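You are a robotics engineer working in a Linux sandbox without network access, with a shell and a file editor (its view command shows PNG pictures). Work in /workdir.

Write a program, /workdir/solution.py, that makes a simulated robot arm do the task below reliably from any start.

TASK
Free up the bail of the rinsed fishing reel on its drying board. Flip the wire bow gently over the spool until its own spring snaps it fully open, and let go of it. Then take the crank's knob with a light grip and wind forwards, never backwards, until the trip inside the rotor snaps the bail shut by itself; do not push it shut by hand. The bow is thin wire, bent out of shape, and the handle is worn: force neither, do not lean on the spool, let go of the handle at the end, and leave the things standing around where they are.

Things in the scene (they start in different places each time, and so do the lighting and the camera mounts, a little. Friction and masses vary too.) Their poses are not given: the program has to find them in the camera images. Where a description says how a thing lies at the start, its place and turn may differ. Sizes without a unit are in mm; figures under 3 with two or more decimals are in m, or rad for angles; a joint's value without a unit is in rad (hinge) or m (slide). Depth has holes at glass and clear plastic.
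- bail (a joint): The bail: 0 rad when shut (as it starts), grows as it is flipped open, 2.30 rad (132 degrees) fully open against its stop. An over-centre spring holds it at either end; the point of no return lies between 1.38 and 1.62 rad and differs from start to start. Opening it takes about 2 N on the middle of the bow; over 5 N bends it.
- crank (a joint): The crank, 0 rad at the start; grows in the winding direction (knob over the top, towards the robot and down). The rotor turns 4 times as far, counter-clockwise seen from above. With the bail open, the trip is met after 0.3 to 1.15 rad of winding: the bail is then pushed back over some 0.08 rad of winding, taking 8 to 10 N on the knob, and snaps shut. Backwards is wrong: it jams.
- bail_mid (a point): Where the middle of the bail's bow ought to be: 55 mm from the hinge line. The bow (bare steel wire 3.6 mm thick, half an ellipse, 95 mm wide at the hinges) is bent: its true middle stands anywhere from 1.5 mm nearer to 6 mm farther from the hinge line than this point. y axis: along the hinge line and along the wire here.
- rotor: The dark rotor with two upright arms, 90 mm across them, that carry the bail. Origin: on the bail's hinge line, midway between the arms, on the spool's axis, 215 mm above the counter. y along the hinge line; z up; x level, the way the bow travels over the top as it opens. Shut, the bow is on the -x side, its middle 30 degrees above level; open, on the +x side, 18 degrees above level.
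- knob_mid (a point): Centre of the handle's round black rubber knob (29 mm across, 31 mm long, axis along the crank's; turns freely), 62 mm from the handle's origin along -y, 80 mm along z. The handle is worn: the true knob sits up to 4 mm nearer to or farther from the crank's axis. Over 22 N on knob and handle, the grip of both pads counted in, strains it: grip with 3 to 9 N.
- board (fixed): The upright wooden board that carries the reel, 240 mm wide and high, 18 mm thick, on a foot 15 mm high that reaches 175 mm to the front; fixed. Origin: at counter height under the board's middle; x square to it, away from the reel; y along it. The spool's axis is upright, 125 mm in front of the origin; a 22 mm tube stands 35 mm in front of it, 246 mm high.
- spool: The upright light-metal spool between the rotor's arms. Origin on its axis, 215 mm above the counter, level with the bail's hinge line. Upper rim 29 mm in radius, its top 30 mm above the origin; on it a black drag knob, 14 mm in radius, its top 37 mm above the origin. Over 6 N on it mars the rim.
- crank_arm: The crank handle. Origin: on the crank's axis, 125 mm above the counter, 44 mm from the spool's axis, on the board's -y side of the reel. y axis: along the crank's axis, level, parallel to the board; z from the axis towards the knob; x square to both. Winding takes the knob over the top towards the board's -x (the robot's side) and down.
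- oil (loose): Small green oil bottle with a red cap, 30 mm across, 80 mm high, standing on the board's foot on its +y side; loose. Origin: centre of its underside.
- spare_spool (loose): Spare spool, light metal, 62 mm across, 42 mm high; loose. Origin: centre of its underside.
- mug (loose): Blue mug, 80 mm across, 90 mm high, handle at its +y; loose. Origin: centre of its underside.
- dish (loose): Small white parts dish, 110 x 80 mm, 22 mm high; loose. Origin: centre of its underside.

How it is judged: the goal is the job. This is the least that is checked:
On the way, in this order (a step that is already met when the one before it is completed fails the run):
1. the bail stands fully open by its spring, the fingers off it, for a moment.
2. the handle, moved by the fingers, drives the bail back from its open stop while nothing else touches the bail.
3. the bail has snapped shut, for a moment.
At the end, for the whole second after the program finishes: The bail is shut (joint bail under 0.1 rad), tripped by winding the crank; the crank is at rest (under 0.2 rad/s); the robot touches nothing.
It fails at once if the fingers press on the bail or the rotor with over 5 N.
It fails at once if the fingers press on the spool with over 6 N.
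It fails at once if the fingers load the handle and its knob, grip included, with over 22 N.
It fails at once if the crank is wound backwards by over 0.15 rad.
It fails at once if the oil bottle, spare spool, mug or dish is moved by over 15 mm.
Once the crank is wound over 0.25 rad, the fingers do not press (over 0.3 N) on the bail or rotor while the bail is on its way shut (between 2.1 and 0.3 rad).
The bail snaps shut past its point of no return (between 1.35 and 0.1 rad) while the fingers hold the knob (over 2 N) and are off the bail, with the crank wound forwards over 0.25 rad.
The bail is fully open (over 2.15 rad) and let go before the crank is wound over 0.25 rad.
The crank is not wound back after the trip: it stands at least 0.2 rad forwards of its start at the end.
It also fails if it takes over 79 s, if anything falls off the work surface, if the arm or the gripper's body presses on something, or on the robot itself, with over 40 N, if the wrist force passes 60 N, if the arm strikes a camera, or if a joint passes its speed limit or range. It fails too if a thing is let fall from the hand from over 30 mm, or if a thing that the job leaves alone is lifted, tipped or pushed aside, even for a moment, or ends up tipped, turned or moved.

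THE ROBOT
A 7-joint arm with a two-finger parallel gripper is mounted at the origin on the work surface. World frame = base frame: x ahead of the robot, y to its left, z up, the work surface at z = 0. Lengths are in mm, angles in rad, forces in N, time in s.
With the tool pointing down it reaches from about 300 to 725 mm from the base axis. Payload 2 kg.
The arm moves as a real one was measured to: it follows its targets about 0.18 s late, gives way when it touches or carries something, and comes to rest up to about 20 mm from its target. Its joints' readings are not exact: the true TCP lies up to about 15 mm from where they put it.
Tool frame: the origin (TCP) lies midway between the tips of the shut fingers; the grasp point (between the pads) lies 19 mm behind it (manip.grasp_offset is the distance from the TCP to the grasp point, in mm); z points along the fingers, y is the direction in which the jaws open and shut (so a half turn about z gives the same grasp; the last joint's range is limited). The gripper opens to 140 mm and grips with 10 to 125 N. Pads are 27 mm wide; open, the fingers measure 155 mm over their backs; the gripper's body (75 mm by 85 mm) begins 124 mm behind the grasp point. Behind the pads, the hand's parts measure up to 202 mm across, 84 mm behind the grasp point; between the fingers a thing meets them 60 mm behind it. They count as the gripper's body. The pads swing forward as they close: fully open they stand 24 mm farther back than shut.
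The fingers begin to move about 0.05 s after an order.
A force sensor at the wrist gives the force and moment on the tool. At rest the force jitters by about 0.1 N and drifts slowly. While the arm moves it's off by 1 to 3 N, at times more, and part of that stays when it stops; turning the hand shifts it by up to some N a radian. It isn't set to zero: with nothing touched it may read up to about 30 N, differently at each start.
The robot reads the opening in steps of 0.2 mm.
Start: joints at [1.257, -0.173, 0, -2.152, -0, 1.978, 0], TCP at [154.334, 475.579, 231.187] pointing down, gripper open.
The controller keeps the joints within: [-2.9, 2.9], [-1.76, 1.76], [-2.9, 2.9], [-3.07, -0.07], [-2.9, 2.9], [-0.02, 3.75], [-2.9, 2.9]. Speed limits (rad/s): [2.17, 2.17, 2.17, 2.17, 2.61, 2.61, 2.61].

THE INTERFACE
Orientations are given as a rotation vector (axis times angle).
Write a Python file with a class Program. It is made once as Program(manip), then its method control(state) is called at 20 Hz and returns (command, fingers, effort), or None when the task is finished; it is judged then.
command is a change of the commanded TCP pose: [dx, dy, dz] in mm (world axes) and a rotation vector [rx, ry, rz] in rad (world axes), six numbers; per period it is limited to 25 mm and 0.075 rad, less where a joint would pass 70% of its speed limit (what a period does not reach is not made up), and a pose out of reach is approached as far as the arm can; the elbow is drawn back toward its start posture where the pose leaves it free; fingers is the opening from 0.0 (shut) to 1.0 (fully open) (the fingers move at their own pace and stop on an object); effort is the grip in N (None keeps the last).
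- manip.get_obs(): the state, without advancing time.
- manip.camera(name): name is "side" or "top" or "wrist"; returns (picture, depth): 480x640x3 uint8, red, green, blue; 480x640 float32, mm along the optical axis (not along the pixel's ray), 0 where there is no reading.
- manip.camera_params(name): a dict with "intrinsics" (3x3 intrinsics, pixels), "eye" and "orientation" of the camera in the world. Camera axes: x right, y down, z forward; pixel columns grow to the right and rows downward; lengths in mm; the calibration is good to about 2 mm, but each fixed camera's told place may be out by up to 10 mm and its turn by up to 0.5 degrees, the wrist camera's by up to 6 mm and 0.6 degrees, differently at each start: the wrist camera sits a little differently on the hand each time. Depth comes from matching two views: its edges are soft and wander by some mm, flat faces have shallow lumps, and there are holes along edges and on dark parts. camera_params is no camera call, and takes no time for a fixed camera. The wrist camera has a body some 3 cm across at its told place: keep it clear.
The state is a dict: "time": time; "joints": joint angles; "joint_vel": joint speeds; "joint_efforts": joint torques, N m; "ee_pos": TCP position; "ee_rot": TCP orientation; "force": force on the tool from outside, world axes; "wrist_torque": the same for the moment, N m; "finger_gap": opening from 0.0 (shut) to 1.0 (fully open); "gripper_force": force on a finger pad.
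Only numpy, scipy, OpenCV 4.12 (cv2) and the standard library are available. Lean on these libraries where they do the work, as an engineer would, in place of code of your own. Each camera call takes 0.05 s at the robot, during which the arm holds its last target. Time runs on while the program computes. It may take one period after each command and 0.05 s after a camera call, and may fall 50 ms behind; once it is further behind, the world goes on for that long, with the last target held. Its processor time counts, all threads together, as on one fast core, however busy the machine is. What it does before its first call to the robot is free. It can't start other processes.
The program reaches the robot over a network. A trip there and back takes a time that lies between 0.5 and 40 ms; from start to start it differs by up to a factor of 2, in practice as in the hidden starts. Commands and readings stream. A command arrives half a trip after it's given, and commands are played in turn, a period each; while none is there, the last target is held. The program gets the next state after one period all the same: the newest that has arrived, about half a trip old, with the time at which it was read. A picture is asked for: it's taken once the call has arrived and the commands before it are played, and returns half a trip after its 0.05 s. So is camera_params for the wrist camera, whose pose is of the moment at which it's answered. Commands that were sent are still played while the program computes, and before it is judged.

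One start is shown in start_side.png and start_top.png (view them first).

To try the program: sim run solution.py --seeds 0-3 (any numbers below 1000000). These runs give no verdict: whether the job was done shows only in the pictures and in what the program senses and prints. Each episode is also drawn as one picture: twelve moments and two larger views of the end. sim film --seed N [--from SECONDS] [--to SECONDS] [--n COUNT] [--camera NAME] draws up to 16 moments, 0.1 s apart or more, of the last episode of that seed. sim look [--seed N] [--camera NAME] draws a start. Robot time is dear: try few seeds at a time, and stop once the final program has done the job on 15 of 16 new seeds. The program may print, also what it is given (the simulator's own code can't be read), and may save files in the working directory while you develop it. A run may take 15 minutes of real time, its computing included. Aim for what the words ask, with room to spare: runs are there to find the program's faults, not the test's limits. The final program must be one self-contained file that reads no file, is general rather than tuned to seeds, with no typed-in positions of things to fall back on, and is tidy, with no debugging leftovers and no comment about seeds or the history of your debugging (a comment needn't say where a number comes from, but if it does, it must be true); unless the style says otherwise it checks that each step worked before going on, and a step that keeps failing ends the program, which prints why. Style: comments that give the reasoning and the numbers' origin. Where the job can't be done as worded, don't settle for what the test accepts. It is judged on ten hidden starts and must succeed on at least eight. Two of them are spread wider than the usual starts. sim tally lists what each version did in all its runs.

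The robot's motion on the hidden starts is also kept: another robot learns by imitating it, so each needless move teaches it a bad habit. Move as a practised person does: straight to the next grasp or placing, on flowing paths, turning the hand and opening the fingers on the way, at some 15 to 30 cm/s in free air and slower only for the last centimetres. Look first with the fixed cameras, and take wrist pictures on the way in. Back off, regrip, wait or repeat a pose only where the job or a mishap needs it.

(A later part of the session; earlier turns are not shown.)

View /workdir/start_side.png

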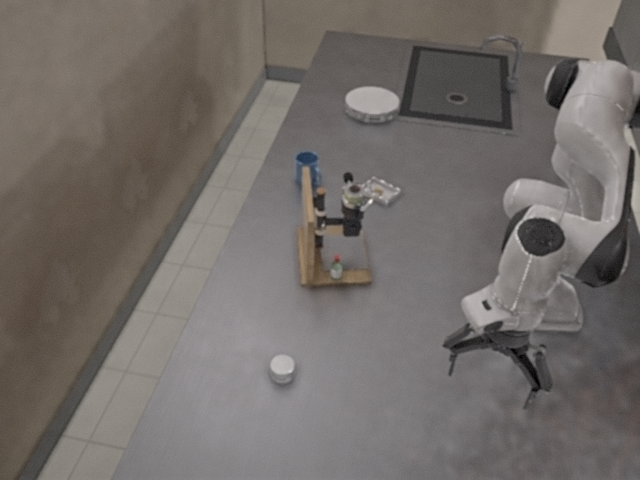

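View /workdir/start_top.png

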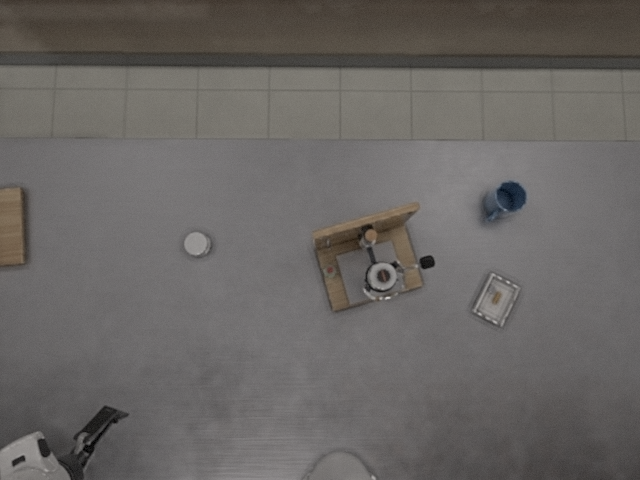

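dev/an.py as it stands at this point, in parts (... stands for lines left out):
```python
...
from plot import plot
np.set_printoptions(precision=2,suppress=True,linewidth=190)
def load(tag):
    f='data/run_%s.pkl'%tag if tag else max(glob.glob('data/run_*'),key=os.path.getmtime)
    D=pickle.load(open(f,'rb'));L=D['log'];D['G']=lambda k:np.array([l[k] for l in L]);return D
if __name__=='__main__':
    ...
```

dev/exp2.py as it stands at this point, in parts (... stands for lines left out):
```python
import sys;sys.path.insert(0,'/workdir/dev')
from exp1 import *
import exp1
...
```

```bash
cd /workdir; python3 - <<'E'
s=open('solution.py').read()
s=s.replace("KD = 0.08","KD = 0.06").replace("0.13, 0.5, 0.02","0.12, 0.35, 0.02")
s=s.replace('''            # Free winding takes about 2 N and the trip 8 to 10, which then fall away at once.
            if tripped_at is None and peak > 6.0 and drive < peak - 3.0:
''','''            # Free winding takes about 2 N; the trip takes 8 to 10 over 0.08 rad and then falls away.
            if drive > 6.0:
                met = min(met, angle)
            if tripped_at is None and angle > met + 0.08 and drive < peak - 2.5:
''').replace("        tripped_at = None\n","        met, tripped_at = np.inf, None\n")
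s=s.replace("GRIP = 5.5                              # per pad: inside the 3 to 9 N asked for, 11 of","GRIP = 6.0                              # per pad: the middle of the 3 to 9 N asked for, 12 of")
s=s.replace('''        def first_look(view):
            if check_bail and self.see_bail(view) != "open":
                return False
''','''        def first_look(view):
            # The bow may still be in flight; then the next picture decides.
            if check_bail and self.see_bail(view) != "open" and self.see_bail(self.look()) != "open":
                return False
''').replace("(0.45, first_look)","(0.35, first_look)")
open('solution.py','w').write(s)
E
export OMP_NUM_THREADS=1 OPENBLAS_NUM_THREADS=1; echo "rad arc end all margin vel T | gripx back over F margin tilt vel T"; python3 dev/off.py "[{}]" 0
```

View /workdir/pics/q.png

```text
rad arc end all margin vel T | gripx back over F margin tilt vel T
{} mean [ 1.18  2.05  1.93  8.42  0.41  0.39  8.82  0.54  0.    0.56 12.59  0.25  0.33  0.39 13.91] max [ 1.69  3.23  3.05 11.45  0.92  0.61  9.27  1.62  0.01  0.61 15.65  0.86  0.52  0.51 15.12]
[[ 1.21  2.18  2.84  9.16  0.39  0.38  8.35  0.46  0.01  0.61 15.45  0.45  0.27  0.38 12.7 ]
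 [ 1.23  3.23  2.09  7.37  0.9   0.25  8.79  0.91  0.    0.55 13.85  0.29  0.4   0.46 13.74]
 [ 1.69  2.    1.94 10.05  0.52  0.47  8.61  0.46  0.    0.58 15.65  0.03  0.52  0.51 14.61]
 [ 1.15  2.05  1.32  7.7   0.17  0.35  8.43  0.09  0.    0.51 11.12  0.32  0.22  0.34 12.63]
 [ 0.91  2.22  2.64  8.71  0.54  0.38  9.    0.43  0.    0.53 11.25  0.12  0.4   0.37 14.04]
 [ 1.15  1.39  0.75  9.03  0.2   0.34  8.62  0.09  0.    0.5  11.89  0.12  0.34  0.41 14.47]
 [ 0.91  1.93  2.04  9.06  0.11  0.38  8.47  0.35  0.    0.55 12.06  0.18  0.29  0.38 12.77]
 [ 0.83  1.67  1.27  7.17  0.3   0.44  9.22  0.62  0.    0.53 10.62  0.11  0.25  0.26 14.32]
 [ 0.89  1.84  3.05 11.45  0.19  0.61  8.77  1.62  0.    0.6  15.47  0.23  0.48  0.5  14.72]
 [ 1.5   2.37  1.86  7.26  0.92  0.27  9.27  0.75  0.    0.6  10.77  0.86  0.1   0.32 13.52]
 [ 1.21  1.9   0.64  7.2   0.22  0.41  9.17  0.12  0.    0.5  11.97  0.11  0.28  0.37 14.27]
 [ 1.49  1.88  2.74  6.91  0.47  0.4   9.17  0.63  0.    0.6  10.96  0.13  0.37  0.39 15.12]]
```

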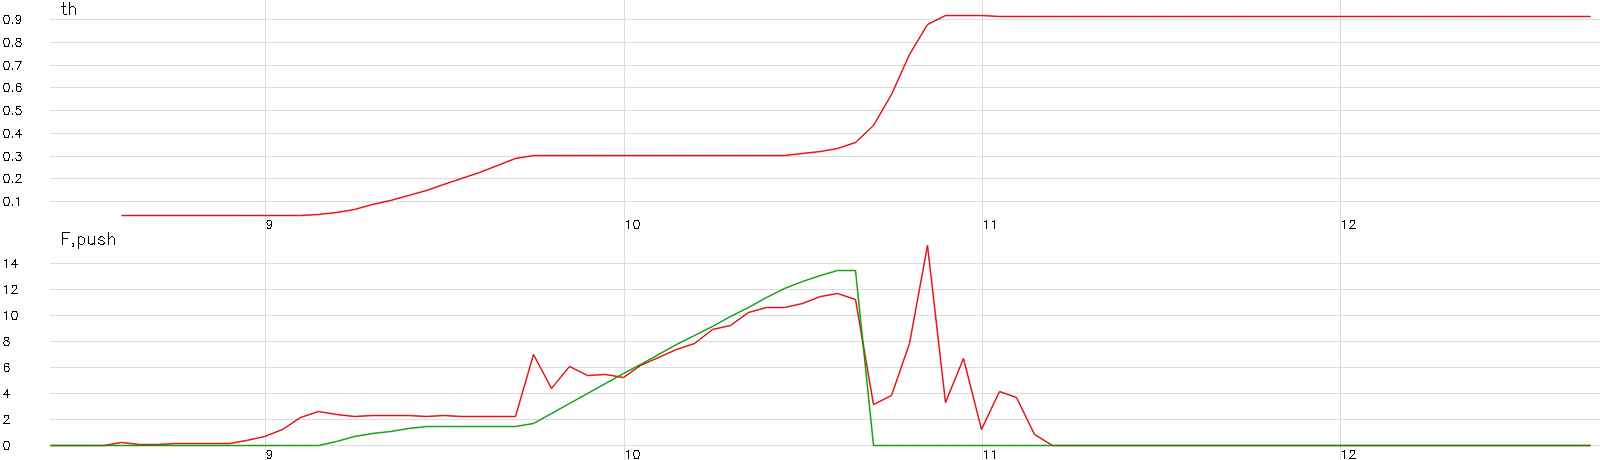

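```bash
cd /workdir; python3 - <<'E'
s=open('solution.py').read()
s=s.replace("(margin - 0.2) / 0.15","(margin - 0.24) / 0.15")
s=s.replace('''                if drive < 4:
                    self.gap += np.clip(0.02 * (self.state["gripper_force"] - GRIP), -0.05, 0.05)
''','''                # What the tilt cannot follow, friction has to carry. The pads read the bare grip only unloaded.
                if drive < 4:
                    grip = np.interp(angle - self.tilt, (rad(30), rad(55)), GRIPS)
                    self.gap += np.clip(0.02 * (self.state["gripper_force"] - grip), -0.05, 0.05)
''').replace("> GRIP / 2","> GRIPS[0] / 2")
import re
s=re.sub(r"GRIP = 6.0.*\n","GRIPS = (5.5, 7.0)                      # per pad: well inside the 3 to 9 N asked for\n",s)
open('solution.py','w').write(s)
E
cat > dev/sum.py <<'E'
import sys;sys.path[:0]=['.','dev']
from an import *
fs=sorted(glob.glob('data/run_*'),key=os.path.getmtime)[-int(sys.argv[1]):];tiles=[];pan=[]
for f in fs:
    D=load(f[9:-4]);G=D['G'];t=G('time');ph=G('ph');load_=2*G('gripper_force');sv=D['calls'][0][2];d=G('dbg');w=ph=='wind'
    fl=ph=='flip_bail';Ry=Rotation.from_rotvec(np.outer(G('ry'),UP));Rt=Rotation.from_rotvec(G('ee_rot'));bow=G('bow')[fl][-1]
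    # clearance of the tip rectangle from the spool, and overlap past the wire, in the measured frame
    pts=np.stack([Ry.inv().apply(G('ee_pos')+Rt.apply([x,y,0])-G('org')) for x in(-13.5,-7,0,7,13.5) for y in(-7.5,0,7.5)],1);r=np.hypot(pts[...,0],pts[...,1]);z=pts[...,2]
    cl=np.minimum(np.hypot(np.maximum(r-29,0),np.maximum(z-30,0)),np.hypot(np.maximum(r-14,0),np.maximum(z-37,0))).min(1)
    c=fl&(load_>.05);ov=(bow-np.hypot(pts[...,0],pts[...,2])[:,2::3].min(1))[c];e=np.degrees(np.arctan2(pts[:,8,2],-pts[:,8,0]))
    B=yawed(sv[1]);g=ph=='grip_knob';Fg=B.inv().apply(G('force')[g]-G('force')[g][0])[:,0] if g.any() else [0]
    mg=np.minimum(G('joints')-JOINT_LOW,JOINT_HIGH-G('joints'))
    print(f[9:-4].ljust(8),'yaw %3.0f rot %3.0f c0 %3.0f bow %.1f|'%(*np.degrees([sv[1],G('ry')[fl][-1]-sv[1],sv[3]]),bow),'flipF %.1f clear %.1f ovl %.1f snap %3.0f end %3.0f|'%(load_[fl].max(),cl[fl].min(),ov.min(),e[c][-1],e[fl][-1]),'stray %.1f gripFx %.1f|'%(load_[ph=='reach_knob'].max(),Fg[-1]),end=' ')
    if w.any():
        a=d[w,0];i=d[w,2].argmax();wd=load_[ph=='withdraw'][4:].max()
        print('trip %.2f end %.2f back %.3f drive %.1f load %.1f m %2.0f wd %.1f|'%(a[i],a[-1],(np.maximum.accumulate(a)-a).max(),d[w,2].max(),load_.max(),np.degrees(a[i]+sv[3]-d[w,3][i]),wd),end=' ')
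    print('mg %.2f j%d q3 %.1f T %.1f'%(mg.min(),mg.min(0).argmin()+1,abs(G('joints')[:,2]).max(),t[-1]),[c[2][0] for c in D['calls'] if c[1]=='find_bow'],'None:',[c[:2] for c in D['calls'] if c[2] is None])
    k=[i for i,v in enumerate(D['views']) if ph[min(np.searchsorted(t,v[3]),len(t)-1)]=='reach_knob']
    tiles.append(np.vstack([cv2.resize(D['pics'][i][1][...,::-1],(400,300),interpolation=cv2.INTER_AREA) for i in(k[0]+2 if k else 2,-1)]))
tiles+=[tiles[0]*0]*(-len(tiles)%4);cv2.imwrite('pics/s.png',np.vstack([np.hstack(tiles[i:i+4]) for i in range(0,len(tiles),4)]))
E
sim run dev/dbg.py --seeds 0-3; python3 dev/sum.py 4
```

View /workdir/pics/s.png

```text
seed 0: ran (14.42 s)
  peaks (forces smoothed over 0.04 s; joint_speed as a share of its limit): {'wrist_N': 11.06, 'joint_speed': 0.5}
  printed:
    Done: the bail was flipped open and the crank tripped it shut.
    log 582_71 t 13.0917
seed 1: ran (13.76 s)
  peaks (forces smoothed over 0.04 s; joint_speed as a share of its limit): {'wrist_N': 11.47, 'joint_speed': 0.49}
  printed:
    Done: the bail was flipped open and the crank tripped it shut.
    log 556_147 t 12.425
seed 2: ran (14.03 s)
  peaks (forces smoothed over 0.04 s; joint_speed as a share of its limit): {'wrist_N': 10.18, 'joint_speed': 0.52}
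  printed:
    Done: the bail was flipped open and the crank tripped it shut.
    log 559_97 t 12.7
seed 3: ran (15.37 s, 0.07 s of it while the program computed)
  peaks (forces smoothed over 0.04 s; joint_speed as a share of its limit): {'wrist_N': 11.84, 'joint_speed': 0.49}
  printed:
    Done: the bail was flipped open and the crank tripped it shut.
    log 544_-38 t 14.05
seed 0 drawn, picture: /workdir/pics/film_17_0.png
seed 1 drawn, picture: /workdir/pics/film_17_1.png
seed 2 drawn, picture: /workdir/pics/film_17_2.png
seed 3 drawn, picture: /workdir/pics/film_17_3.png
4 run
556_147  yaw  26 rot  22 c0  -6 bow 60.9| flipF 1.5 clear 8.0 ovl 7.2 snap 120 end 131| stray 0.0 gripFx 1.7| trip 0.52 end 0.96 back 0.003 drive 11.4 load 13.3 m  8 wd 0.0| mg 0.56 j4 q3 0.9 T 12.3 [80, 0, 44, 0, 0, 52, 46, 0] None: []
582_71   yaw -18 rot -38 c0  -2 bow 58.1| flipF 1.4 clear 6.8 ovl 6.0 snap 115 end 130| stray 0.0 gripFx 1.9| trip 0.79 end 1.25 back 0.003 drive 11.7 load 14.1 m 19 wd 0.0| mg 0.29 j4 q3 0.2 T 13.0 [78, 0, 68, 0, 0, 56, 52, 0] None: []
544_-38  yaw -19 rot -40 c0 -11 bow 60.5| flipF 1.3 clear 8.2 ovl 7.5 snap 110 end 129| stray 0.0 gripFx 1.8| trip 1.08 end 1.48 back 0.001 drive 12.0 load 14.2 m 27 wd 0.0| mg 0.19 j4 q3 0.3 T 13.9 [78, 0, 66, 0, 0, 56, 38, 0] None: []
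559_97   yaw   0 rot -13 c0   8 bow 56.1| flipF 1.5 clear 5.1 ovl 3.8 snap 115 end 129| stray 0.0 gripFx 2.0| trip 0.74 end 1.19 back 0.003 drive 11.0 load 14.0 m 25 wd 0.0| mg 0.22 j4 q3 0.3 T 12.6 [76, 0, 68, 0, 0, 48, 50, 0] None: []
```

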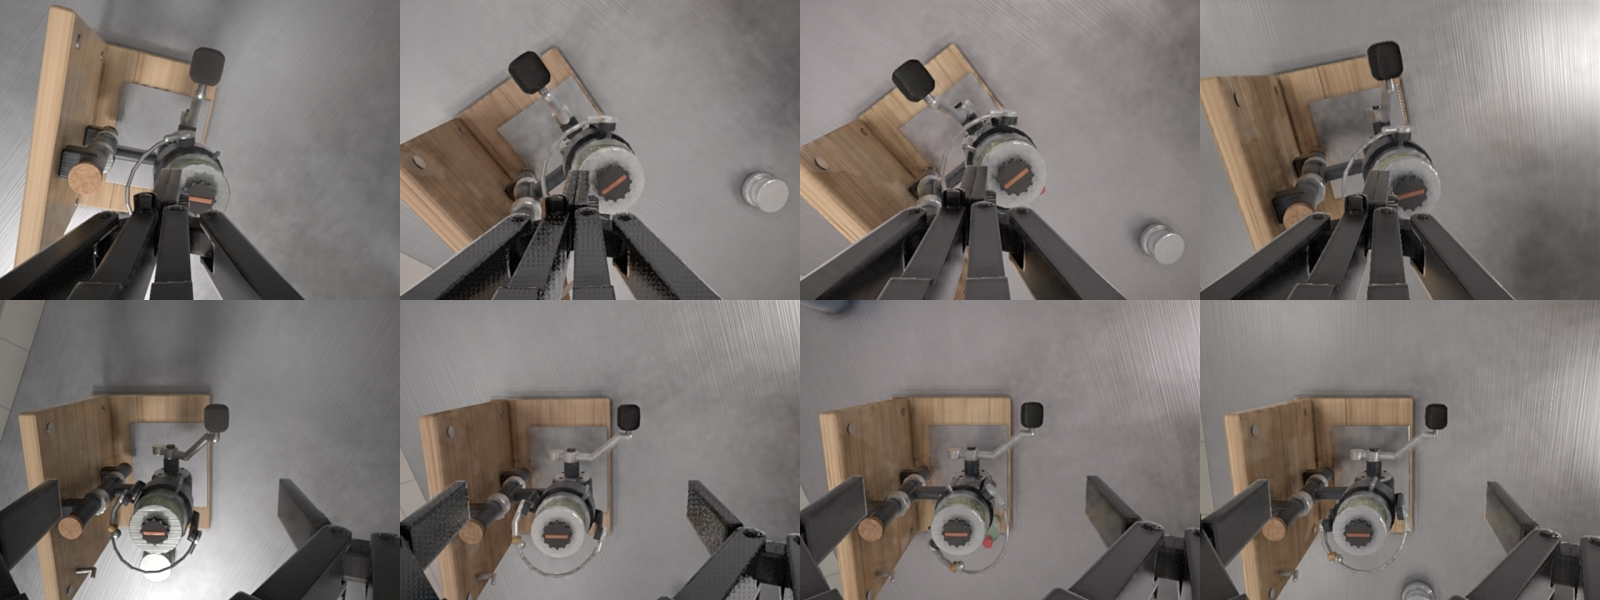

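```bash
cd /workdir; python3 dev/an.py 544_-38 | tail -32 | cut -c1-130; sim film --seed 3 --from 2.5 --to 14 --n 16 --camera side
```

View /workdir/pics/p.png

View /workdir/pics/film_17_3.png

```text
 [ 10.67   0.78   0.87   2.17   0.3   -1.44  -0.36  -1.77 -44.46   2.44  68.51   1.34  81.67  11.07  27.66]
 [ 10.72   0.81   0.9    2.36   0.31  -1.74  -0.65  -1.63 -46.42   2.54  67.17   1.34  81.65  11.07  27.66]
 [ 10.77   0.84   0.92   2.03   0.33  -1.21  -0.58  -1.79 -48.35   2.64  65.79   1.34  81.64  11.07  27.66]
 [ 10.82   0.87   0.95   2.33   0.34  -1.08  -0.98  -2.41 -50.24   2.74  64.33   1.34  81.63  11.07  27.67]
 [ 10.87   0.9    0.98   2.18   0.35  -1.26  -0.7   -1.9  -52.09   2.85  62.83   1.34  81.62  11.06  27.67]
 [ 10.92   0.93   1.01   2.28   0.36  -1.16  -0.48  -2.14 -53.9    2.95  61.27   1.34  81.6   11.06  27.67]
 [ 10.97   0.96   1.03   2.22   0.37  -1.26  -1.04  -1.9  -55.65   3.05  59.66   1.34  81.58  11.06  27.67]
 [ 11.02   0.98   1.06   3.91   0.38  -1.98  -0.41  -3.57 -57.02   3.15  58.23   1.34  81.5   11.44  27.67]
 [ 11.07   0.98   1.09   4.16   0.39  -2.37  -1.4   -3.52 -56.93   3.    58.23   1.34  81.44  11.25  27.67]
 [ 11.12   0.98   1.12   4.76   0.39  -2.84  -1.26  -3.9  -57.17   3.23  58.18   1.34  81.57  11.41  27.67]
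 [ 11.17   0.98   1.14   5.15   0.4   -3.33  -1.17  -3.95 -57.34   3.39  58.19   1.36  81.7   11.46  27.67]
 [ 11.22   0.99   1.15   5.86   0.4   -3.61  -0.82  -4.69 -57.51   3.5   58.09   2.07  81.74  11.55  27.67]
 [ 11.27   0.99   1.15   5.96   0.4   -3.67  -0.88  -4.76 -57.67   3.48  57.86   2.74  81.7   11.68  27.67]
 [ 11.32   0.99   1.15   6.13   0.4   -3.41  -0.75  -5.26 -57.73   3.39  57.66   3.45  81.59  11.77  27.67]
 [ 11.37   0.99   1.15   5.37   0.4   -3.05  -1.55  -4.53 -57.7    3.41  57.75   4.22  81.63  11.65  27.67]
 [ 11.42   0.99   1.15   6.42   0.4   -3.89  -1.31  -5.19 -57.69   3.41  57.76   4.99  81.63  11.6   27.67]
 [ 11.47   1.     1.16   7.31   0.4   -4.34  -1.04  -5.99 -58.01   3.39  57.37   5.62  81.59  11.97  27.67]
 [ 11.52   1.     1.16   8.05   0.4   -4.65  -0.94  -6.72 -58.08   3.38  57.25   6.35  81.55  12.03  27.67]
 [ 11.57   1.     1.16   8.49   0.4   -4.14  -0.4   -7.83 -58.19   3.36  56.98   7.02  81.44  12.19  27.67]
 [ 11.62   1.01   1.17  10.6    0.4   -6.76  -1.07  -8.2  -58.73   3.28  56.18   7.47  81.28  13.02  27.67]
 [ 11.67   1.03   1.19  10.5    0.4   -7.68  -1.94  -7.2  -59.5    3.23  55.21   7.81  81.17  13.52  27.67]
 [ 11.72   1.05   1.21  10.74   0.4   -6.41  -1.42  -8.68 -60.45   3.17  53.87   8.02  80.97  13.41  27.67]
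 [ 11.77   1.08   1.24  12.03   0.4   -8.77  -2.72  -8.36 -62.16   3.05  51.74   8.02  80.88  14.18  27.67]
 [ 11.82   1.13   1.26   7.52   0.4   -8.29  -5.33  -3.18 -64.78   3.03  48.65   0.    81.01  12.07  27.67]
 [ 11.87   1.24   1.27   4.18   0.4   -8.77  -5.59   0.36 -70.37   3.49  41.87   0.    81.88  12.1   27.67]
 [ 11.92   1.35   1.31   2.85   0.4   -9.51  -5.13   1.15 -76.     3.98  34.2    0.    83.34  12.44  27.67]
 [ 11.97   1.43   1.35  -2.37   0.4   -6.38  -3.46   4.8  -79.31   4.42  28.33   0.    84.21  12.13  27.67]
 [ 12.02   1.46   1.39  -1.68   0.4   -0.47   0.49   1.93 -79.31   4.49  26.31   0.    83.56  11.57  27.67]
 [ 12.07   1.46   1.43   1.22   0.4   -1.54  -1.76  -0.78 -78.96   3.46  25.79   0.    83.07  11.55  27.67]
 [ 12.12   1.46   1.46   1.82   0.4    1.72  -1.72  -2.46 -78.41   2.91  25.3    0.    82.39  11.87  27.67]
 [ 12.17   1.47   1.47   2.07   0.4    1.63  -1.87  -2.68 -78.36   2.56  24.67   0.    82.15  11.91  27.67]
 [ 12.22   1.48   1.48   2.49   0.4    2.15  -1.6   -3.26 -78.62   2.64  23.81   0.    82.14  11.94  27.67]]
picture: /workdir/pics/part_0_3.png
```

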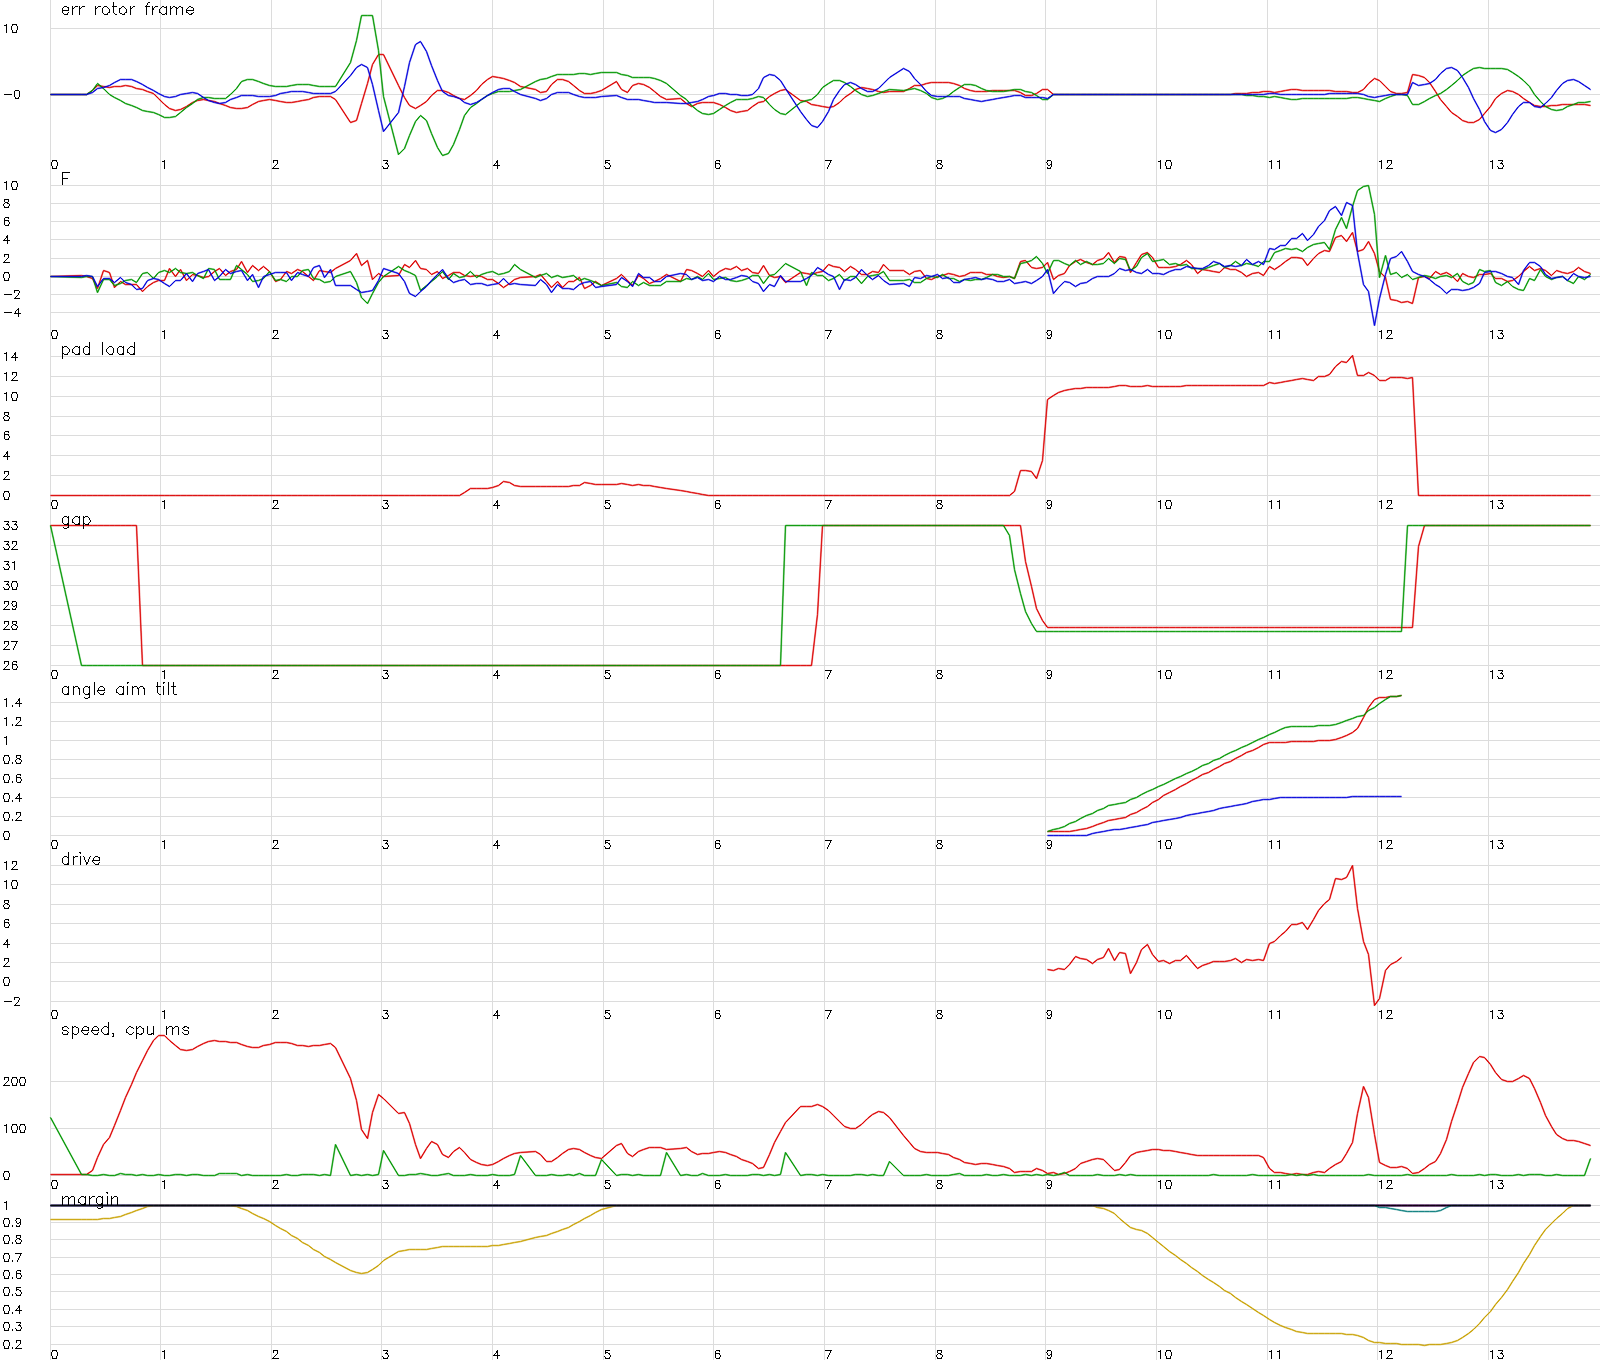

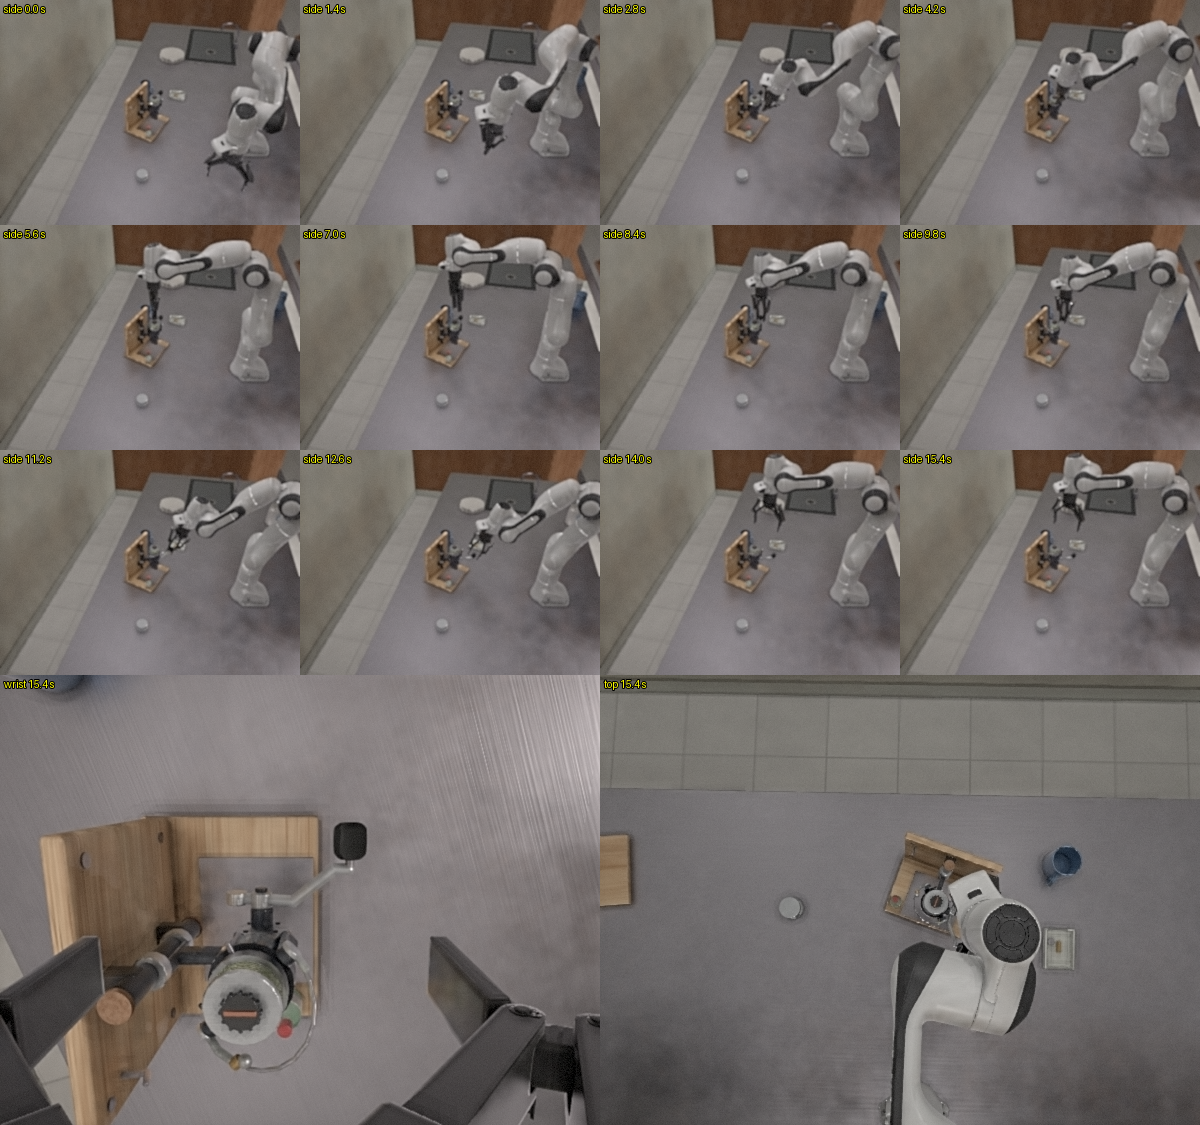

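```bash
cd /workdir; python3 - <<'E'
s=open('solution.py').read()
def rep(a,b):
    global s
    assert s.count(a)==1,(a,s.count(a));s=s.replace(a,b)
def cut(a,b,new):
    global s
    i=s.index(a);j=s.index(b,i);s=s[:i]+new+s[j:]
# servo
cut('    """Makes the soft arm','    def __init__(self, state):','''    """Makes the soft arm follow a reference, to about 2 mm at the speed of the flip.

    The arm behaves like springs and dampers in its joints and at its flange, with dry friction in
    each joint. The target is put ahead of the reference by the stretch those springs need for the
    motion, and feedback makes up the rest.
    """
    # SI units. Springs, dampers and friction are rounded from fits to logged free moves; inertias are rough.
    JOINT_SPRINGS, FLANGE_SPRINGS = np.diag([44, 25, 42, 16, 23, 26, 10.0]), np.diag([290.0] * 3 + [13.0] * 3)
    JOINT_DAMPERS, FLANGE_DAMPERS = np.diag([5.8, 5.1, 6.5, 3.8, 2.2, 2.7, 1.1]), np.diag([30.0] * 3 + [2.1] * 3)
    JOINT_INERTIA, FLANGE_INERTIA = np.diag([0.14, 0.7, 0.12, 0, 0.1, 0.07, 0.08]), np.diag([4.1] * 3 + [0.0] * 3)
    FRICTION = np.array([0.45, 0.7, 0.48, 0.55, 0.45, 0.65, 0.41])
    UNITS = np.array([1000.0] * 3 + [1.0] * 3)
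    DELAY = 0.13                        # the lag that is left: network, queue and the controller's filter
    KI, KP, KD = 0.12, 0.35, 0.06       # KD (s) damps the arm's swing; with this delay, 0.14 would ring

''')
rep("        change = self.SMOOTH * (speed - self.speed)\n","        change = 0.9 * (speed - self.speed)\n")
cut("        torque = (self.JOINT_DAMPERS","\n        step = position",'''        accelerations = inverse @ (change / elapsed / self.UNITS)
        torque = ((self.JOINT_DAMPERS + flange.T @ self.FLANGE_DAMPERS @ flange) @ rates
                  + (self.JOINT_INERTIA + flange.T @ self.FLANGE_INERTIA @ flange) @ accelerations
                  + self.FRICTION * np.tanh(rates / 0.02) + self.push @ tcp[:3])
        stretch = tcp @ np.linalg.solve(self.JOINT_SPRINGS + flange.T @ self.FLANGE_SPRINGS @ flange, torque)
        feedback = self.shortfall + self.KP * self.error + self.KD * self.error_rate
        ahead = stretch * self.UNITS + feedback + self.speed * hold / 2
''')
rep("maps the TCP's position to the only error that is to be corrected","maps the state to the only position error that is to be corrected")
rep("        self.clipped = False\n","        self.clipped = False        # the last step was cut short: the integrator must not wind up\n")
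rep("self.push = np.zeros(3)     #","self.push = np.zeros(3)     #");rep("self.guide = None       #","self.guide = None           #")
rep("end_speed + 2.4 * self.left","end_speed + 2.1 * self.left");rep("self.value + 0.25 *","self.value + 0.2 *")
rep('''        solid = cv2.erode(((depth > 0) & (depth < 300)).astype(np.uint8), np.ones((7, 7))) > 0
        seen = back_project(depth, self.intrinsics, solid)[::5]
''','''        near = (depth > 0) & (depth < 300)
        # Keep off the soft edges, but not off the small holes in the dark faces.
        solid = cv2.erode(cv2.dilate(near.astype(np.uint8), np.ones((3, 3))), np.ones((9, 9))) > 0
        seen = back_project(depth, self.intrinsics, solid & near)[::5]
''')
cut("def find_knob","def find_bow",'''def find_knob(view, guess, axis):
    def around(centre, reach):
        return view.surfaces[np.linalg.norm(view.surfaces - centre, axis=1) < reach]

    near = around(guess, 32)
    if len(near) < 60:
        return None
    # The visible half of the knob lies about 11 mm nearer the camera than its centre.
    seen = np.median(near, axis=0)
    centre = seen + 11 * (seen - view.eye) / np.linalg.norm(seen - view.eye)
    near = around(centre, 23)
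    return fit_round(near, centre, axis, KNOB_OUTLINE) if len(near) >= 60 else None


''')
cut("def find_bow","class View",'''def find_bow(view, origin, elevation, yaws):
    """(rotor yaw, bow radius) of a bow at this elevation near one of the yaws, or None if there is none."""
    rel = view.wires - origin
    reach = np.hypot(rel[:, 0], rel[:, 1])
    rel = rel[(reach > 39) & (reach < 68) & (rel[:, 2] > 6) & (rel[:, 2] < 38)]
    rel = rel[::len(rel) // 600 + 1]

    def misfit(bow):
        """Each point's distance from the half ellipse, within its plane and off it; and its y."""
        yaw, radius = bow
        x = rel[:, 0] * np.cos(yaw) + rel[:, 1] * np.sin(yaw)
        y = rel[:, 1] * np.cos(yaw) - rel[:, 0] * np.sin(yaw)
        out = rel[:, 2] * np.sin(elevation) - x * np.cos(elevation)
        in_plane = (np.hypot(out / radius, y / BOW_HALF_WIDTH) - 1) * (radius + BOW_HALF_WIDTH) / 2
        return np.c_[in_plane, rel[:, 2] * np.cos(elevation) + x * np.sin(elevation)], y

    def on_wire(bow, tolerance):
        miss, y = misfit(bow)
        return (np.linalg.norm(miss, axis=1) < tolerance) & (abs(y) < 40), y

    def width_seen(bow):
        matched, y = on_wire(bow, 2.5)
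        return 2 * len(np.unique(y[matched] // 2))

    best = max(((yaw, radius) for yaw in yaws for radius in (55.0, 59.0)), key=width_seen)
    if width_seen(best) < 10:
        return None
    keep = on_wire(best, 5.0)[0]
    best = least_squares(lambda bow: misfit(bow)[0][keep].ravel(), best, loss="cauchy", x_scale=(0.02, 1.0),
                         max_nfev=12).x
    # Other parts of the reel can pass for up to 18 mm of wire.
    return (best[0], np.clip(best[1], *BOW_RANGE)) if width_seen(best) >= 24 else None


''')
cut("    def run(self):","    # -- looking",'''    def run(self):
        self.find_reel()
        yield self.reference

        # The flip is checked in the first picture on the way to the knob.
        for attempt in range(TRIES):
            at_knob = (yield from self.flip_bail(again=attempt > 0)) and (yield from self.reach_knob(from_bail=True))
            if self.bail == "open":
                break
            print("The bail is not open yet.")
        else:
            yield from self.withdraw()
            raise Failure("the bail could not be flipped open")

        # The trip is felt while winding, and checked in a picture on the way up.
        for attempt in range(TRIES):
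            if attempt > 0:
                at_knob = yield from self.reach_knob(from_bail=False)
            tripped = at_knob and (yield from self.grip_knob()) and (yield from self.wind())
            yield from self.let_go()
            yield from self.withdraw()
            if self.bail == "shut" and not at_knob:
                raise Failure("the bail has shut, but not by winding")
            if self.bail == "shut":
                print("Done: the bail was flipped open, and winding tripped it shut.")
                return
            if tripped and self.bail is None:
                raise Failure("the trip was felt, but the wrist camera cannot confirm that the bail is shut")
            print("The bail has not tripped yet.")
        raise Failure("the knob could not be wound until the bail tripped")

''')
cut("    def find_reel","    def expected_knob",'''    def find_reel(self):
        """Survey the reel from above and calibrate the wrist camera, while the fingers are still open."""
        for attempt in range(TRIES):
            try:
                origin, self.board_yaw, rotor_yaw, crank = survey(self.manip.camera("top")[1],
                                                                  self.manip.camera_params("top"))
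                depth = self.manip.camera("wrist")[1]
                self.camera = WristCamera(self.manip.camera_params("wrist"), self.state)
                self.camera.calibrate(depth)
                break
            except Failure:
                if attempt == TRIES - 1:
                    raise
        self.board = yawed(self.board_yaw)
        self.crank = on_crank(crank, CRANK_RADIUS)      # from the hub to the knob
        self.origin, self.rotor_yaw, self.bow = Eased(origin), Eased(rotor_yaw), Eased(np.mean(BOW_RANGE))
        self.knob = Eased(self.expected_knob())
        self.reference = self.servo.position, self.servo.rotation
        self.state = self.manip.get_obs()

''')
cut("    def see_bail","    def see_knob",'''    def see_bail(self, view, expected, second_chance=False):
        """Update self.bail. With a second chance, an unexpected answer is checked in a fresh picture."""
        self.bail = None
        if self.see_spool(view):
            yaws = self.rotor_yaw.seen + rad(np.arange(-32, 33, 4))
            for name in sorted(ELEVATIONS, key=lambda name: name != expected):
                bow = find_bow(view, self.origin.seen, ELEVATIONS[name], yaws)
                if bow is not None:
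                    self.bail = name
                    self.rotor_yaw.seen, self.bow.seen = bow
                    break
        if second_chance and self.bail != expected:
            self.see_bail(self.look(), expected)

''')
rep("SHUT, OPEN = rad(30), rad(162)          # the bow's elevation, counted from the rotor's -x\n","SHUT, OPEN = rad(30), rad(162)          # the bow's elevation, counted from the rotor's -x\nELEVATIONS = {\"shut\": SHUT, \"open\": OPEN}\n")
rep("        self.gap = FULL_GAP\n        self.hold = 0.0\n","        self.gap = FULL_GAP\n        self.hold = 0.0\n        self.bail = None        # as last seen: \"shut\", \"open\", or None if the picture did not tell\n")
rep("            sightings.append(self.see_bail(view))\n","            self.see_bail(view, \"shut\")\n            sightings.append(self.bail)\n")
cut("        # The joint readings' error shifts","    def reach_knob",'''        if not (yield from self.follow(approach, route.duration, [(route.time_at(left), sight) for left in (68, 20)])):
            self.bail = None
            return False
        # The joint readings' error shifts by some 8 mm as the hand turns, so the spool is seen thrice more.
        self.bail = None
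        looks = [(time, track) for time in (0.8, 1.5, 2.1)]
        return (yield from self.follow(arc, elevation.x[-1], looks, BAIL_LOAD_LIMIT))

''')
rep('''        if not (yield from self.follow(approach, route.duration, [(route.time_at(left), sight) for left in (68, 20)])):
            self.bail = None
            return False
        # The joint readings' error shifts by some 8 mm as the hand turns, so the spool is seen thrice more.
        self.bail = None
        looks = [(time, track) for time in (0.8, 1.5, 2.1)]
        return (yield from self.follow(arc, elevation.x[-1], looks, BAIL_LOAD_LIMIT))
''','''        looks = [(route.time_at(left), sight) for left in (68, 20)]
        arrived = yield from self.follow(approach, route.duration, looks, np.inf if again else BAIL_LOAD_LIMIT)
        self.bail = None
        # The joint readings' error shifts by some 8 mm as the hand turns, so the spool is seen thrice more.
        looks = [(time, track) for time in (0.8, 1.5, 2.1)]
        return arrived and (yield from self.follow(arc, elevation.x[-1], looks, BAIL_LOAD_LIMIT))
''')
rep("        elevation = CubicHermiteSpline","        # About 25 mm/s when the pad meets the wire, and 40 mm/s over the top.\n        elevation = CubicHermiteSpline")
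s=s.replace("check_bail","from_bail")
cut("        def first_look","        def second_look",'''        def first_look(view):
            if from_bail:
                self.see_bail(view, "open", second_chance=True)     # the bow may still be in flight
                if self.bail != "open":
                    return False
            self.gap = KNOB_CLEAR_GAP
            found.append(self.see_knob(view, self.expected_knob()))
            if from_bail and found[0]:      # knob and spool in one picture give the crank's angle and radius
                self.crank = (self.board.inv().apply(self.knob.seen - self.origin.seen) - CRANK_HUB) * [1, 0, 1]
            return True

''')
rep("        return (yield from self.follow(pose, route.duration, [(0.35, first_look), (route.time_at(42), second_look)], 6.0))","        looks = [(0.35, first_look), (route.time_at(42), second_look)]\n        return (yield from self.follow(pose, route.duration, looks, 6.0))")
rep("            return self.knob.value + route.at(time), turned(start_turn, grasp_turn, smoothstep(time / route.time_at(15)))","            share = smoothstep(time / route.time_at(15))\n            return self.knob.value + route.at(time), turned(start_turn, grasp_turn, share)")
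rep('''        for self.gap in KNOB_DIAMETER + np.array([6.0, 3.5, 1.8, 0.6, -0.3, -0.9, -1.3, -1.3]):
''','''        for play in (6.0, 3.5, 1.8, 0.6, -0.3, -0.9, -1.3, -1.3):
            self.gap = KNOB_DIAMETER + play
''')
rep("Close lightly: the pads meet the knob at a commanded 28.3 mm, and then it gives about 9 N per mm.","Close lightly. Both pads bear from a commanded 28.3 mm on, with about 9 N for each further mm.")
cut("            self.dbg =","            self.servo.push = push","")
rep("0.45 * angle","TILT_SHARE * angle");rep("self.tilt + 0.45 *","self.tilt + TILT_SHARE *")
rep("push += 28 * blocked","push += 28 * blocked        # 15 N/s while the knob stands still")
rep("push > 18 or self.pad_load() > 19","push > 18 or self.pad_load() > HANDLE_LOAD_LIMIT")
rep("TRIES = 3\n","TILT_SHARE = 0.45                       # of the crank's turn, the share that the hand tilts along\n# The pad loads at which a step is given up, short of the 5 N and 22 N that do harm.\nBAIL_LOAD_LIMIT, HANDLE_LOAD_LIMIT = 3.8, 20.0\nTRIES = 3\n")
s=s[:s.index("    def withdraw")]+'''    def let_go(self):
        """The fingers need two periods to leave the knob."""
        self.gap = KNOB_CLEAR_GAP
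        yield self.reference
        yield self.reference

    def withdraw(self):
        """Draw the fingers straight back and up, to where the wrist camera sees the whole bail."""
        start, start_turn = self.reference
        end = self.origin.seen + self.board.apply([-35, -75, 115])
        controls = [start, start + start_turn.apply([0, 0, -70]), end + self.board.apply([-15, -25, -40]), end]
        route = Route(controls, 0, 40, 220, 1.2)

        def pose(time):
            position = route.at(time)
            if position[2] > self.origin.seen[2] + 65:      # above the reel: open wide, out of the camera's view
                self.gap = FULL_GAP
            return position, turned(start_turn, hand(self.board_yaw, rad(5)), smoothstep(time / route.duration))

        def check(view):
            self.see_bail(view, "shut", second_chance=True)

        yield from self.follow(pose, route.duration, [(route.duration, check)])
'''
open('solution.py','w').write(s)

s=open('dev/dbg.py').read()
rep("            if ph!='wind': s.dbg=(np.nan,)*11\n","""            s.dbg=(np.nan,)*11
            if ph=='wind':
                v=s.job.gi_yieldfrom.gi_frame.f_locals;s.hub=v['hub'];s.dbg=(v['angle']-v['before'],v['aim']-v['before'],v['drive'],s.tilt,*s.board.inv().apply(s.unloaded-st['force']),*v['from_hub'](st),v['push'])
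""")
open('dev/dbg.py','w').write(s)
s=open('dev/sum.py').read();rep("[c[2][0] for c in D['calls'] if c[1]=='find_bow'],","");open('dev/sum.py','w').write(s)
s=open('dev/off.py').read();rep("(60 if (e==S.SHUT)==(ph()!='reach_knob') else 0,ry,55.)","(ry,55.) if (e==S.SHUT)==(ph()!='reach_knob') else None");rep("('KI','KP','V0','DELAY','SMOOTH','KD')","('KI','KP','DELAY','KD')");open('dev/off.py','w').write(s)
E
export OMP_NUM_THREADS=1 OPENBLAS_NUM_THREADS=1; python3 dev/t3.py; python3 dev/off.py "[{}]" 0
cat > dev/inj_a.py <<'E'
"""fault injection: the first flip stops short, the first winding stops early"""
import sys;sys.path[:0]=['/workdir','/workdir/dev']
import dbg,solution as S
fp=S.flip_pose
class Program(dbg.Program):
    def flip_bail(s,again):
        S.flip_pose=fp if again else lambda e,b,t:fp(min(e,S.rad(85)),b,t)
        return (yield from super().flip_bail(again))
    def grip_knob(s):
        s.n=getattr(s,'n',0)+1;S.LATEST_TRIP=.2 if s.n==1 else 1.23
        return (yield from super().grip_knob())
E
cat > dev/inj_b.py <<'E'
"""fault injection: no room to tilt at all, so friction must carry a late trip"""
import sys;sys.path[:0]=['/workdir','/workdir/dev']
import dbg,solution as S
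S.TILT_SHARE=0.
Program=dbg.Program
E
sim run dev/inj_a.py --seeds 0; python3 dev/sum.py 1;  sim run dev/inj_b.py --seeds 3; python3 dev/sum.py 1; python3 dev/an.py | tail -36 | cut -c1-130
```

```text
[ 1.88  4.02 -1.18] [0.06 0.22 0.29] [1.05 1.11] 7.533749988146778
[ 3.13 -1.54 -1.83] [0.48 0.06 0.26] [0.92 0.95] 7.520927000500146
[ 4.41 -1.08  0.83] [-0.19  0.03 -0.12] [0.8  0.82] 6.02630529533938
[-0.44 -0.12 -2.74] [ 0.23 -0.02  0.13] [0.95 0.91] 8.264158437984875
[-0.92 -0.26  4.46] [ 0.01 -0.28  0.43] [0.92 0.66] 7.558264504361064
[-4.69 -1.72  2.1 ] [-0.16  0.05 -0.2 ] [0.99 0.77] 8.922543991156793
[ 0.98  1.26 -1.64] [-0.24 -0.44  0.52] [0.95 0.67] 7.280590487531723
[ 0.42 -1.91 -4.66] [ 0.09 -0.11  0.23] [0.97 0.83] 8.311525366710399
[-1.99 -0.34] 0.0682579265023852
[-1.96 -0.33] 0.027611570460613768
{} mean [ 1.17  1.99  1.53  7.05  0.41  0.39  8.94  0.48  0.    0.57 12.81  0.26  0.32  0.37 14.1 ] max [ 1.54  2.55  2.91  9.75  0.92  0.6   9.37  1.32  0.01  0.61 15.95  0.86  0.52  0.48 15.27]
[[ 1.19  2.22  1.51  8.4   0.4   0.37  8.55  0.33  0.01  0.61 14.89  0.46  0.27  0.36 12.95]
 [ 1.28  2.55  2.06  5.51  0.89  0.25  8.89  0.94  0.    0.55 13.74  0.29  0.4   0.44 13.89]
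 [ 1.54  1.76  1.35  7.57  0.52  0.47  8.71  0.29  0.    0.58 15.95  0.04  0.52  0.47 14.76]
 [ 1.14  1.65  0.94  6.92  0.17  0.35  8.58  0.06  0.    0.61 13.87  0.28  0.24  0.34 12.88]
 [ 0.87  2.27  2.4   8.58  0.55  0.38  9.1   0.41  0.    0.53 11.25  0.16  0.39  0.35 14.19]
 [ 1.14  1.53  0.83  6.47  0.2   0.33  8.72  0.08  0.    0.58 12.18  0.15  0.31  0.38 14.67]
 [ 0.9   1.78  0.64  7.58  0.11  0.37  8.67  0.21  0.    0.61 12.71  0.18  0.28  0.37 13.07]
 [ 0.79  1.77  0.59  5.96  0.29  0.44  9.37  0.57  0.    0.53 10.6   0.16  0.22  0.25 14.52]
 [ 1.09  2.18  2.91  9.75  0.18  0.6   8.87  1.32  0.    0.58 15.04  0.25  0.48  0.48 14.87]
 [ 1.45  2.42  1.88  4.64  0.92  0.27  9.37  0.75  0.    0.6  10.76  0.86  0.1   0.32 13.72]
 [ 1.2   1.89  0.47  6.63  0.23  0.41  9.22  0.15  0.    0.49 11.77  0.14  0.25  0.34 14.37]
 [ 1.46  1.85  2.74  6.6   0.47  0.4   9.27  0.63  0.    0.61 10.96  0.17  0.34  0.36 15.27]]
seed 0: ran (24.13 s)
  peaks (forces smoothed over 0.04 s; joint_speed as a share of its limit): {'wrist_N': 11.46, 'joint_speed': 0.46}
  printed:
    The bail is not open yet.
    The bail has not tripped yet.
    Done: the bail was flipped open, and winding tripped it shut.
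    log 582_71 t 22.8
seed 0 drawn, picture: /workdir/pics/film_18_0.png
1 run
582_71   yaw -18 rot -38 c0  -2 bow 58.3| flipF 1.4 clear 6.5 ovl 0.6 snap 115 end 129| stray 1.2 gripFx 2.6| trip 0.34 end 0.80 back 0.297 drive 12.2 load 13.5 m -3 wd 0.0| mg 0.33 j4 q3 0.2 T 22.7 None: [(6.58, 'find_bow'), (6.58, 'find_bow'), (6.66, 'find_bow'), (16.82, 'find_bow'), (16.9, 'find_bow')]
seed 3: ran (15.46 s)
  peaks (forces smoothed over 0.04 s; joint_speed as a share of its limit): {'wrist_N': 10.87, 'joint_speed': 0.3}
  printed:
    Done: the bail was flipped open, and winding tripped it shut.
    log 544_-38 t 14.1333
seed 3 drawn, picture: /workdir/pics/film_19_3.png
1 run
544_-38  yaw -19 rot -41 c0 -11 bow 60.3| flipF 1.2 clear 8.1 ovl 7.5 snap 110 end 131| stray 0.0 gripFx 1.5| trip 1.08 end 1.46 back 0.003 drive 10.7 load 14.5 m 50 wd 0.0| mg 0.61 j4 q3 0.3 T 14.0 None: []
 [ 10.5    0.62   0.78   1.95   0.    -1.36   1.09  -1.79 -31.93   0.38  74.58   0.    81.13  11.05  27.66]
 [ 10.55   0.65   0.81   2.12   0.    -1.66   0.75  -1.46 -34.     0.4   73.59   0.    81.06  11.05  27.66]
 [ 10.6    0.68   0.83   2.13   0.    -1.72   0.98  -1.33 -36.05   0.41  72.53   0.    80.99  11.05  27.66]
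 [ 10.65   0.71   0.86   1.53   0.    -1.31   1.09  -0.8  -38.06   0.43  71.42   0.    80.93  11.06  27.66]
 [ 10.7    0.74   0.89   2.31   0.    -1.91   1.03  -1.3  -40.05   0.45  70.25   0.    80.86  11.06  27.66]
 [ 10.75   0.77   0.92   2.18   0.    -1.84   0.75  -1.17 -42.01   0.46  69.02   0.    80.8   11.06  27.66]
 [ 10.8    0.79   0.94   2.03   0.    -1.33   0.88  -1.68 -43.93   0.48  67.73   0.    80.73  11.06  27.66]
 [ 10.85   0.82   0.97   2.23   0.    -1.68   0.58  -1.49 -45.82   0.49  66.39   0.    80.67  11.06  27.65]
 [ 10.9    0.85   1.     2.     0.    -1.32   1.18  -1.58 -47.67   0.51  64.99   0.    80.6   11.06  27.64]
 [ 10.95   0.88   1.03   1.96   0.    -1.33   0.69  -1.48 -49.48   0.53  63.54   0.    80.53  11.08  27.64]
 [ 11.     0.91   1.05   2.43   0.    -1.81   0.89  -1.63 -51.25   0.54  62.03   0.    80.47  11.17  27.63]
 [ 11.05   0.94   1.08   2.19   0.    -1.23   0.91  -1.92 -52.98   0.55  60.48   0.    80.4   11.31  27.62]
 [ 11.1    0.97   1.11   2.21   0.    -1.42   0.8   -1.71 -54.66   0.58  58.87   0.    80.33  11.47  27.6 ]
 [ 11.15   0.99   1.14   4.23   0.    -1.92   2.09  -4.08 -56.01   0.58  57.32   0.    80.14  11.95  27.6 ]
 [ 11.2    1.     1.16   5.33   0.    -2.     1.01  -5.57 -56.04   0.22  56.92   0.23  79.88  12.02  27.6 ]
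 [ 11.25   0.99   1.16   4.7    0.    -2.27   0.11  -4.4  -55.98   0.09  57.08   1.    79.95  11.97  27.6 ]
 [ 11.3    1.     1.16   5.54   0.    -2.38   1.61  -5.47 -56.21   0.39  56.93   1.73  80.01  12.2   27.6 ]
 [ 11.35   1.     1.16   5.39   0.    -2.45   1.18  -5.19 -56.25   0.41  56.97   2.5   80.06  12.15  27.6 ]
 [ 11.4    0.99   1.16   5.02   0.    -3.55   0.03  -3.56 -56.19   0.39  57.29   3.27  80.25  11.95  27.6 ]
 [ 11.45   1.     1.16   5.4    0.    -2.93   1.27  -4.71 -56.34   0.6   57.14   4.04  80.24  12.18  27.6 ]
 [ 11.5    1.     1.16   6.17   0.    -3.85   1.07  -4.88 -56.57   0.51  56.91   4.71  80.24  12.34  27.6 ]
 [ 11.55   1.     1.16   7.06   0.    -4.74   0.71  -5.24 -56.71   0.39  56.74   5.4   80.22  12.42  27.6 ]
 [ 11.6    1.01   1.17   8.     0.    -5.01   1.12  -6.3  -57.03   0.4   56.36   6.    80.19  12.61  27.6 ]
 [ 11.65   1.02   1.18   9.7    0.    -6.84   0.67  -6.88 -57.7    0.38  55.72   6.45  80.21  13.21  27.6 ]
 [ 11.7    1.03   1.19  10.29   0.    -8.3    0.45  -6.32 -58.4    0.53  54.88   6.84  80.14  14.45  27.6 ]
 [ 11.75   1.05   1.21  10.52   0.    -7.81   1.06  -7.12 -59.13   0.71  53.96   7.2   80.05  14.29  27.6 ]
 [ 11.8    1.08   1.24  10.69   0.    -7.31   1.    -7.82 -60.5    0.61  52.25   7.2   79.94  14.37  27.6 ]
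 [ 11.85   1.11   1.26  10.16   0.    -7.33   0.16  -7.15 -62.24   0.43  49.94   7.2   79.8   13.99  27.6 ]
 [ 11.9    1.17   1.28   3.59   0.    -8.05  -3.45   1.31 -65.6    0.65  46.55   0.    80.44  12.85  27.6 ]
 [ 11.95   1.26   1.3    3.99   0.    -7.62  -0.46  -0.18 -69.85   1.72  40.61   0.    80.8   13.77  27.6 ]
 [ 12.     1.36   1.34  -0.11   0.    -8.1   -0.88   3.88 -73.53   2.03  34.09   0.    81.05  13.95  27.6 ]
 [ 12.05   1.42   1.38  -1.7    0.    -3.34   1.7    3.13 -74.77   1.88  29.11   0.    80.23  12.89  27.6 ]
 [ 12.1    1.44   1.42  -1.63   0.    -1.35   0.91   2.23 -74.77   1.26  27.47   0.    79.66  12.41  27.6 ]
 [ 12.15   1.44   1.44   1.27   0.    -2.87  -0.73  -0.31 -74.85   0.88  27.23   0.    79.64  12.38  27.6 ]
 [ 12.2    1.45   1.45   2.13   0.    -0.06   1.03  -2.24 -74.89   1.02  26.33   0.    79.38  12.59  27.6 ]
 [ 12.25   1.46   1.46   1.63   0.    -0.76   0.52  -1.46 -75.21   1.02  25.56   0.    79.43  12.48  27.6 ]]
```

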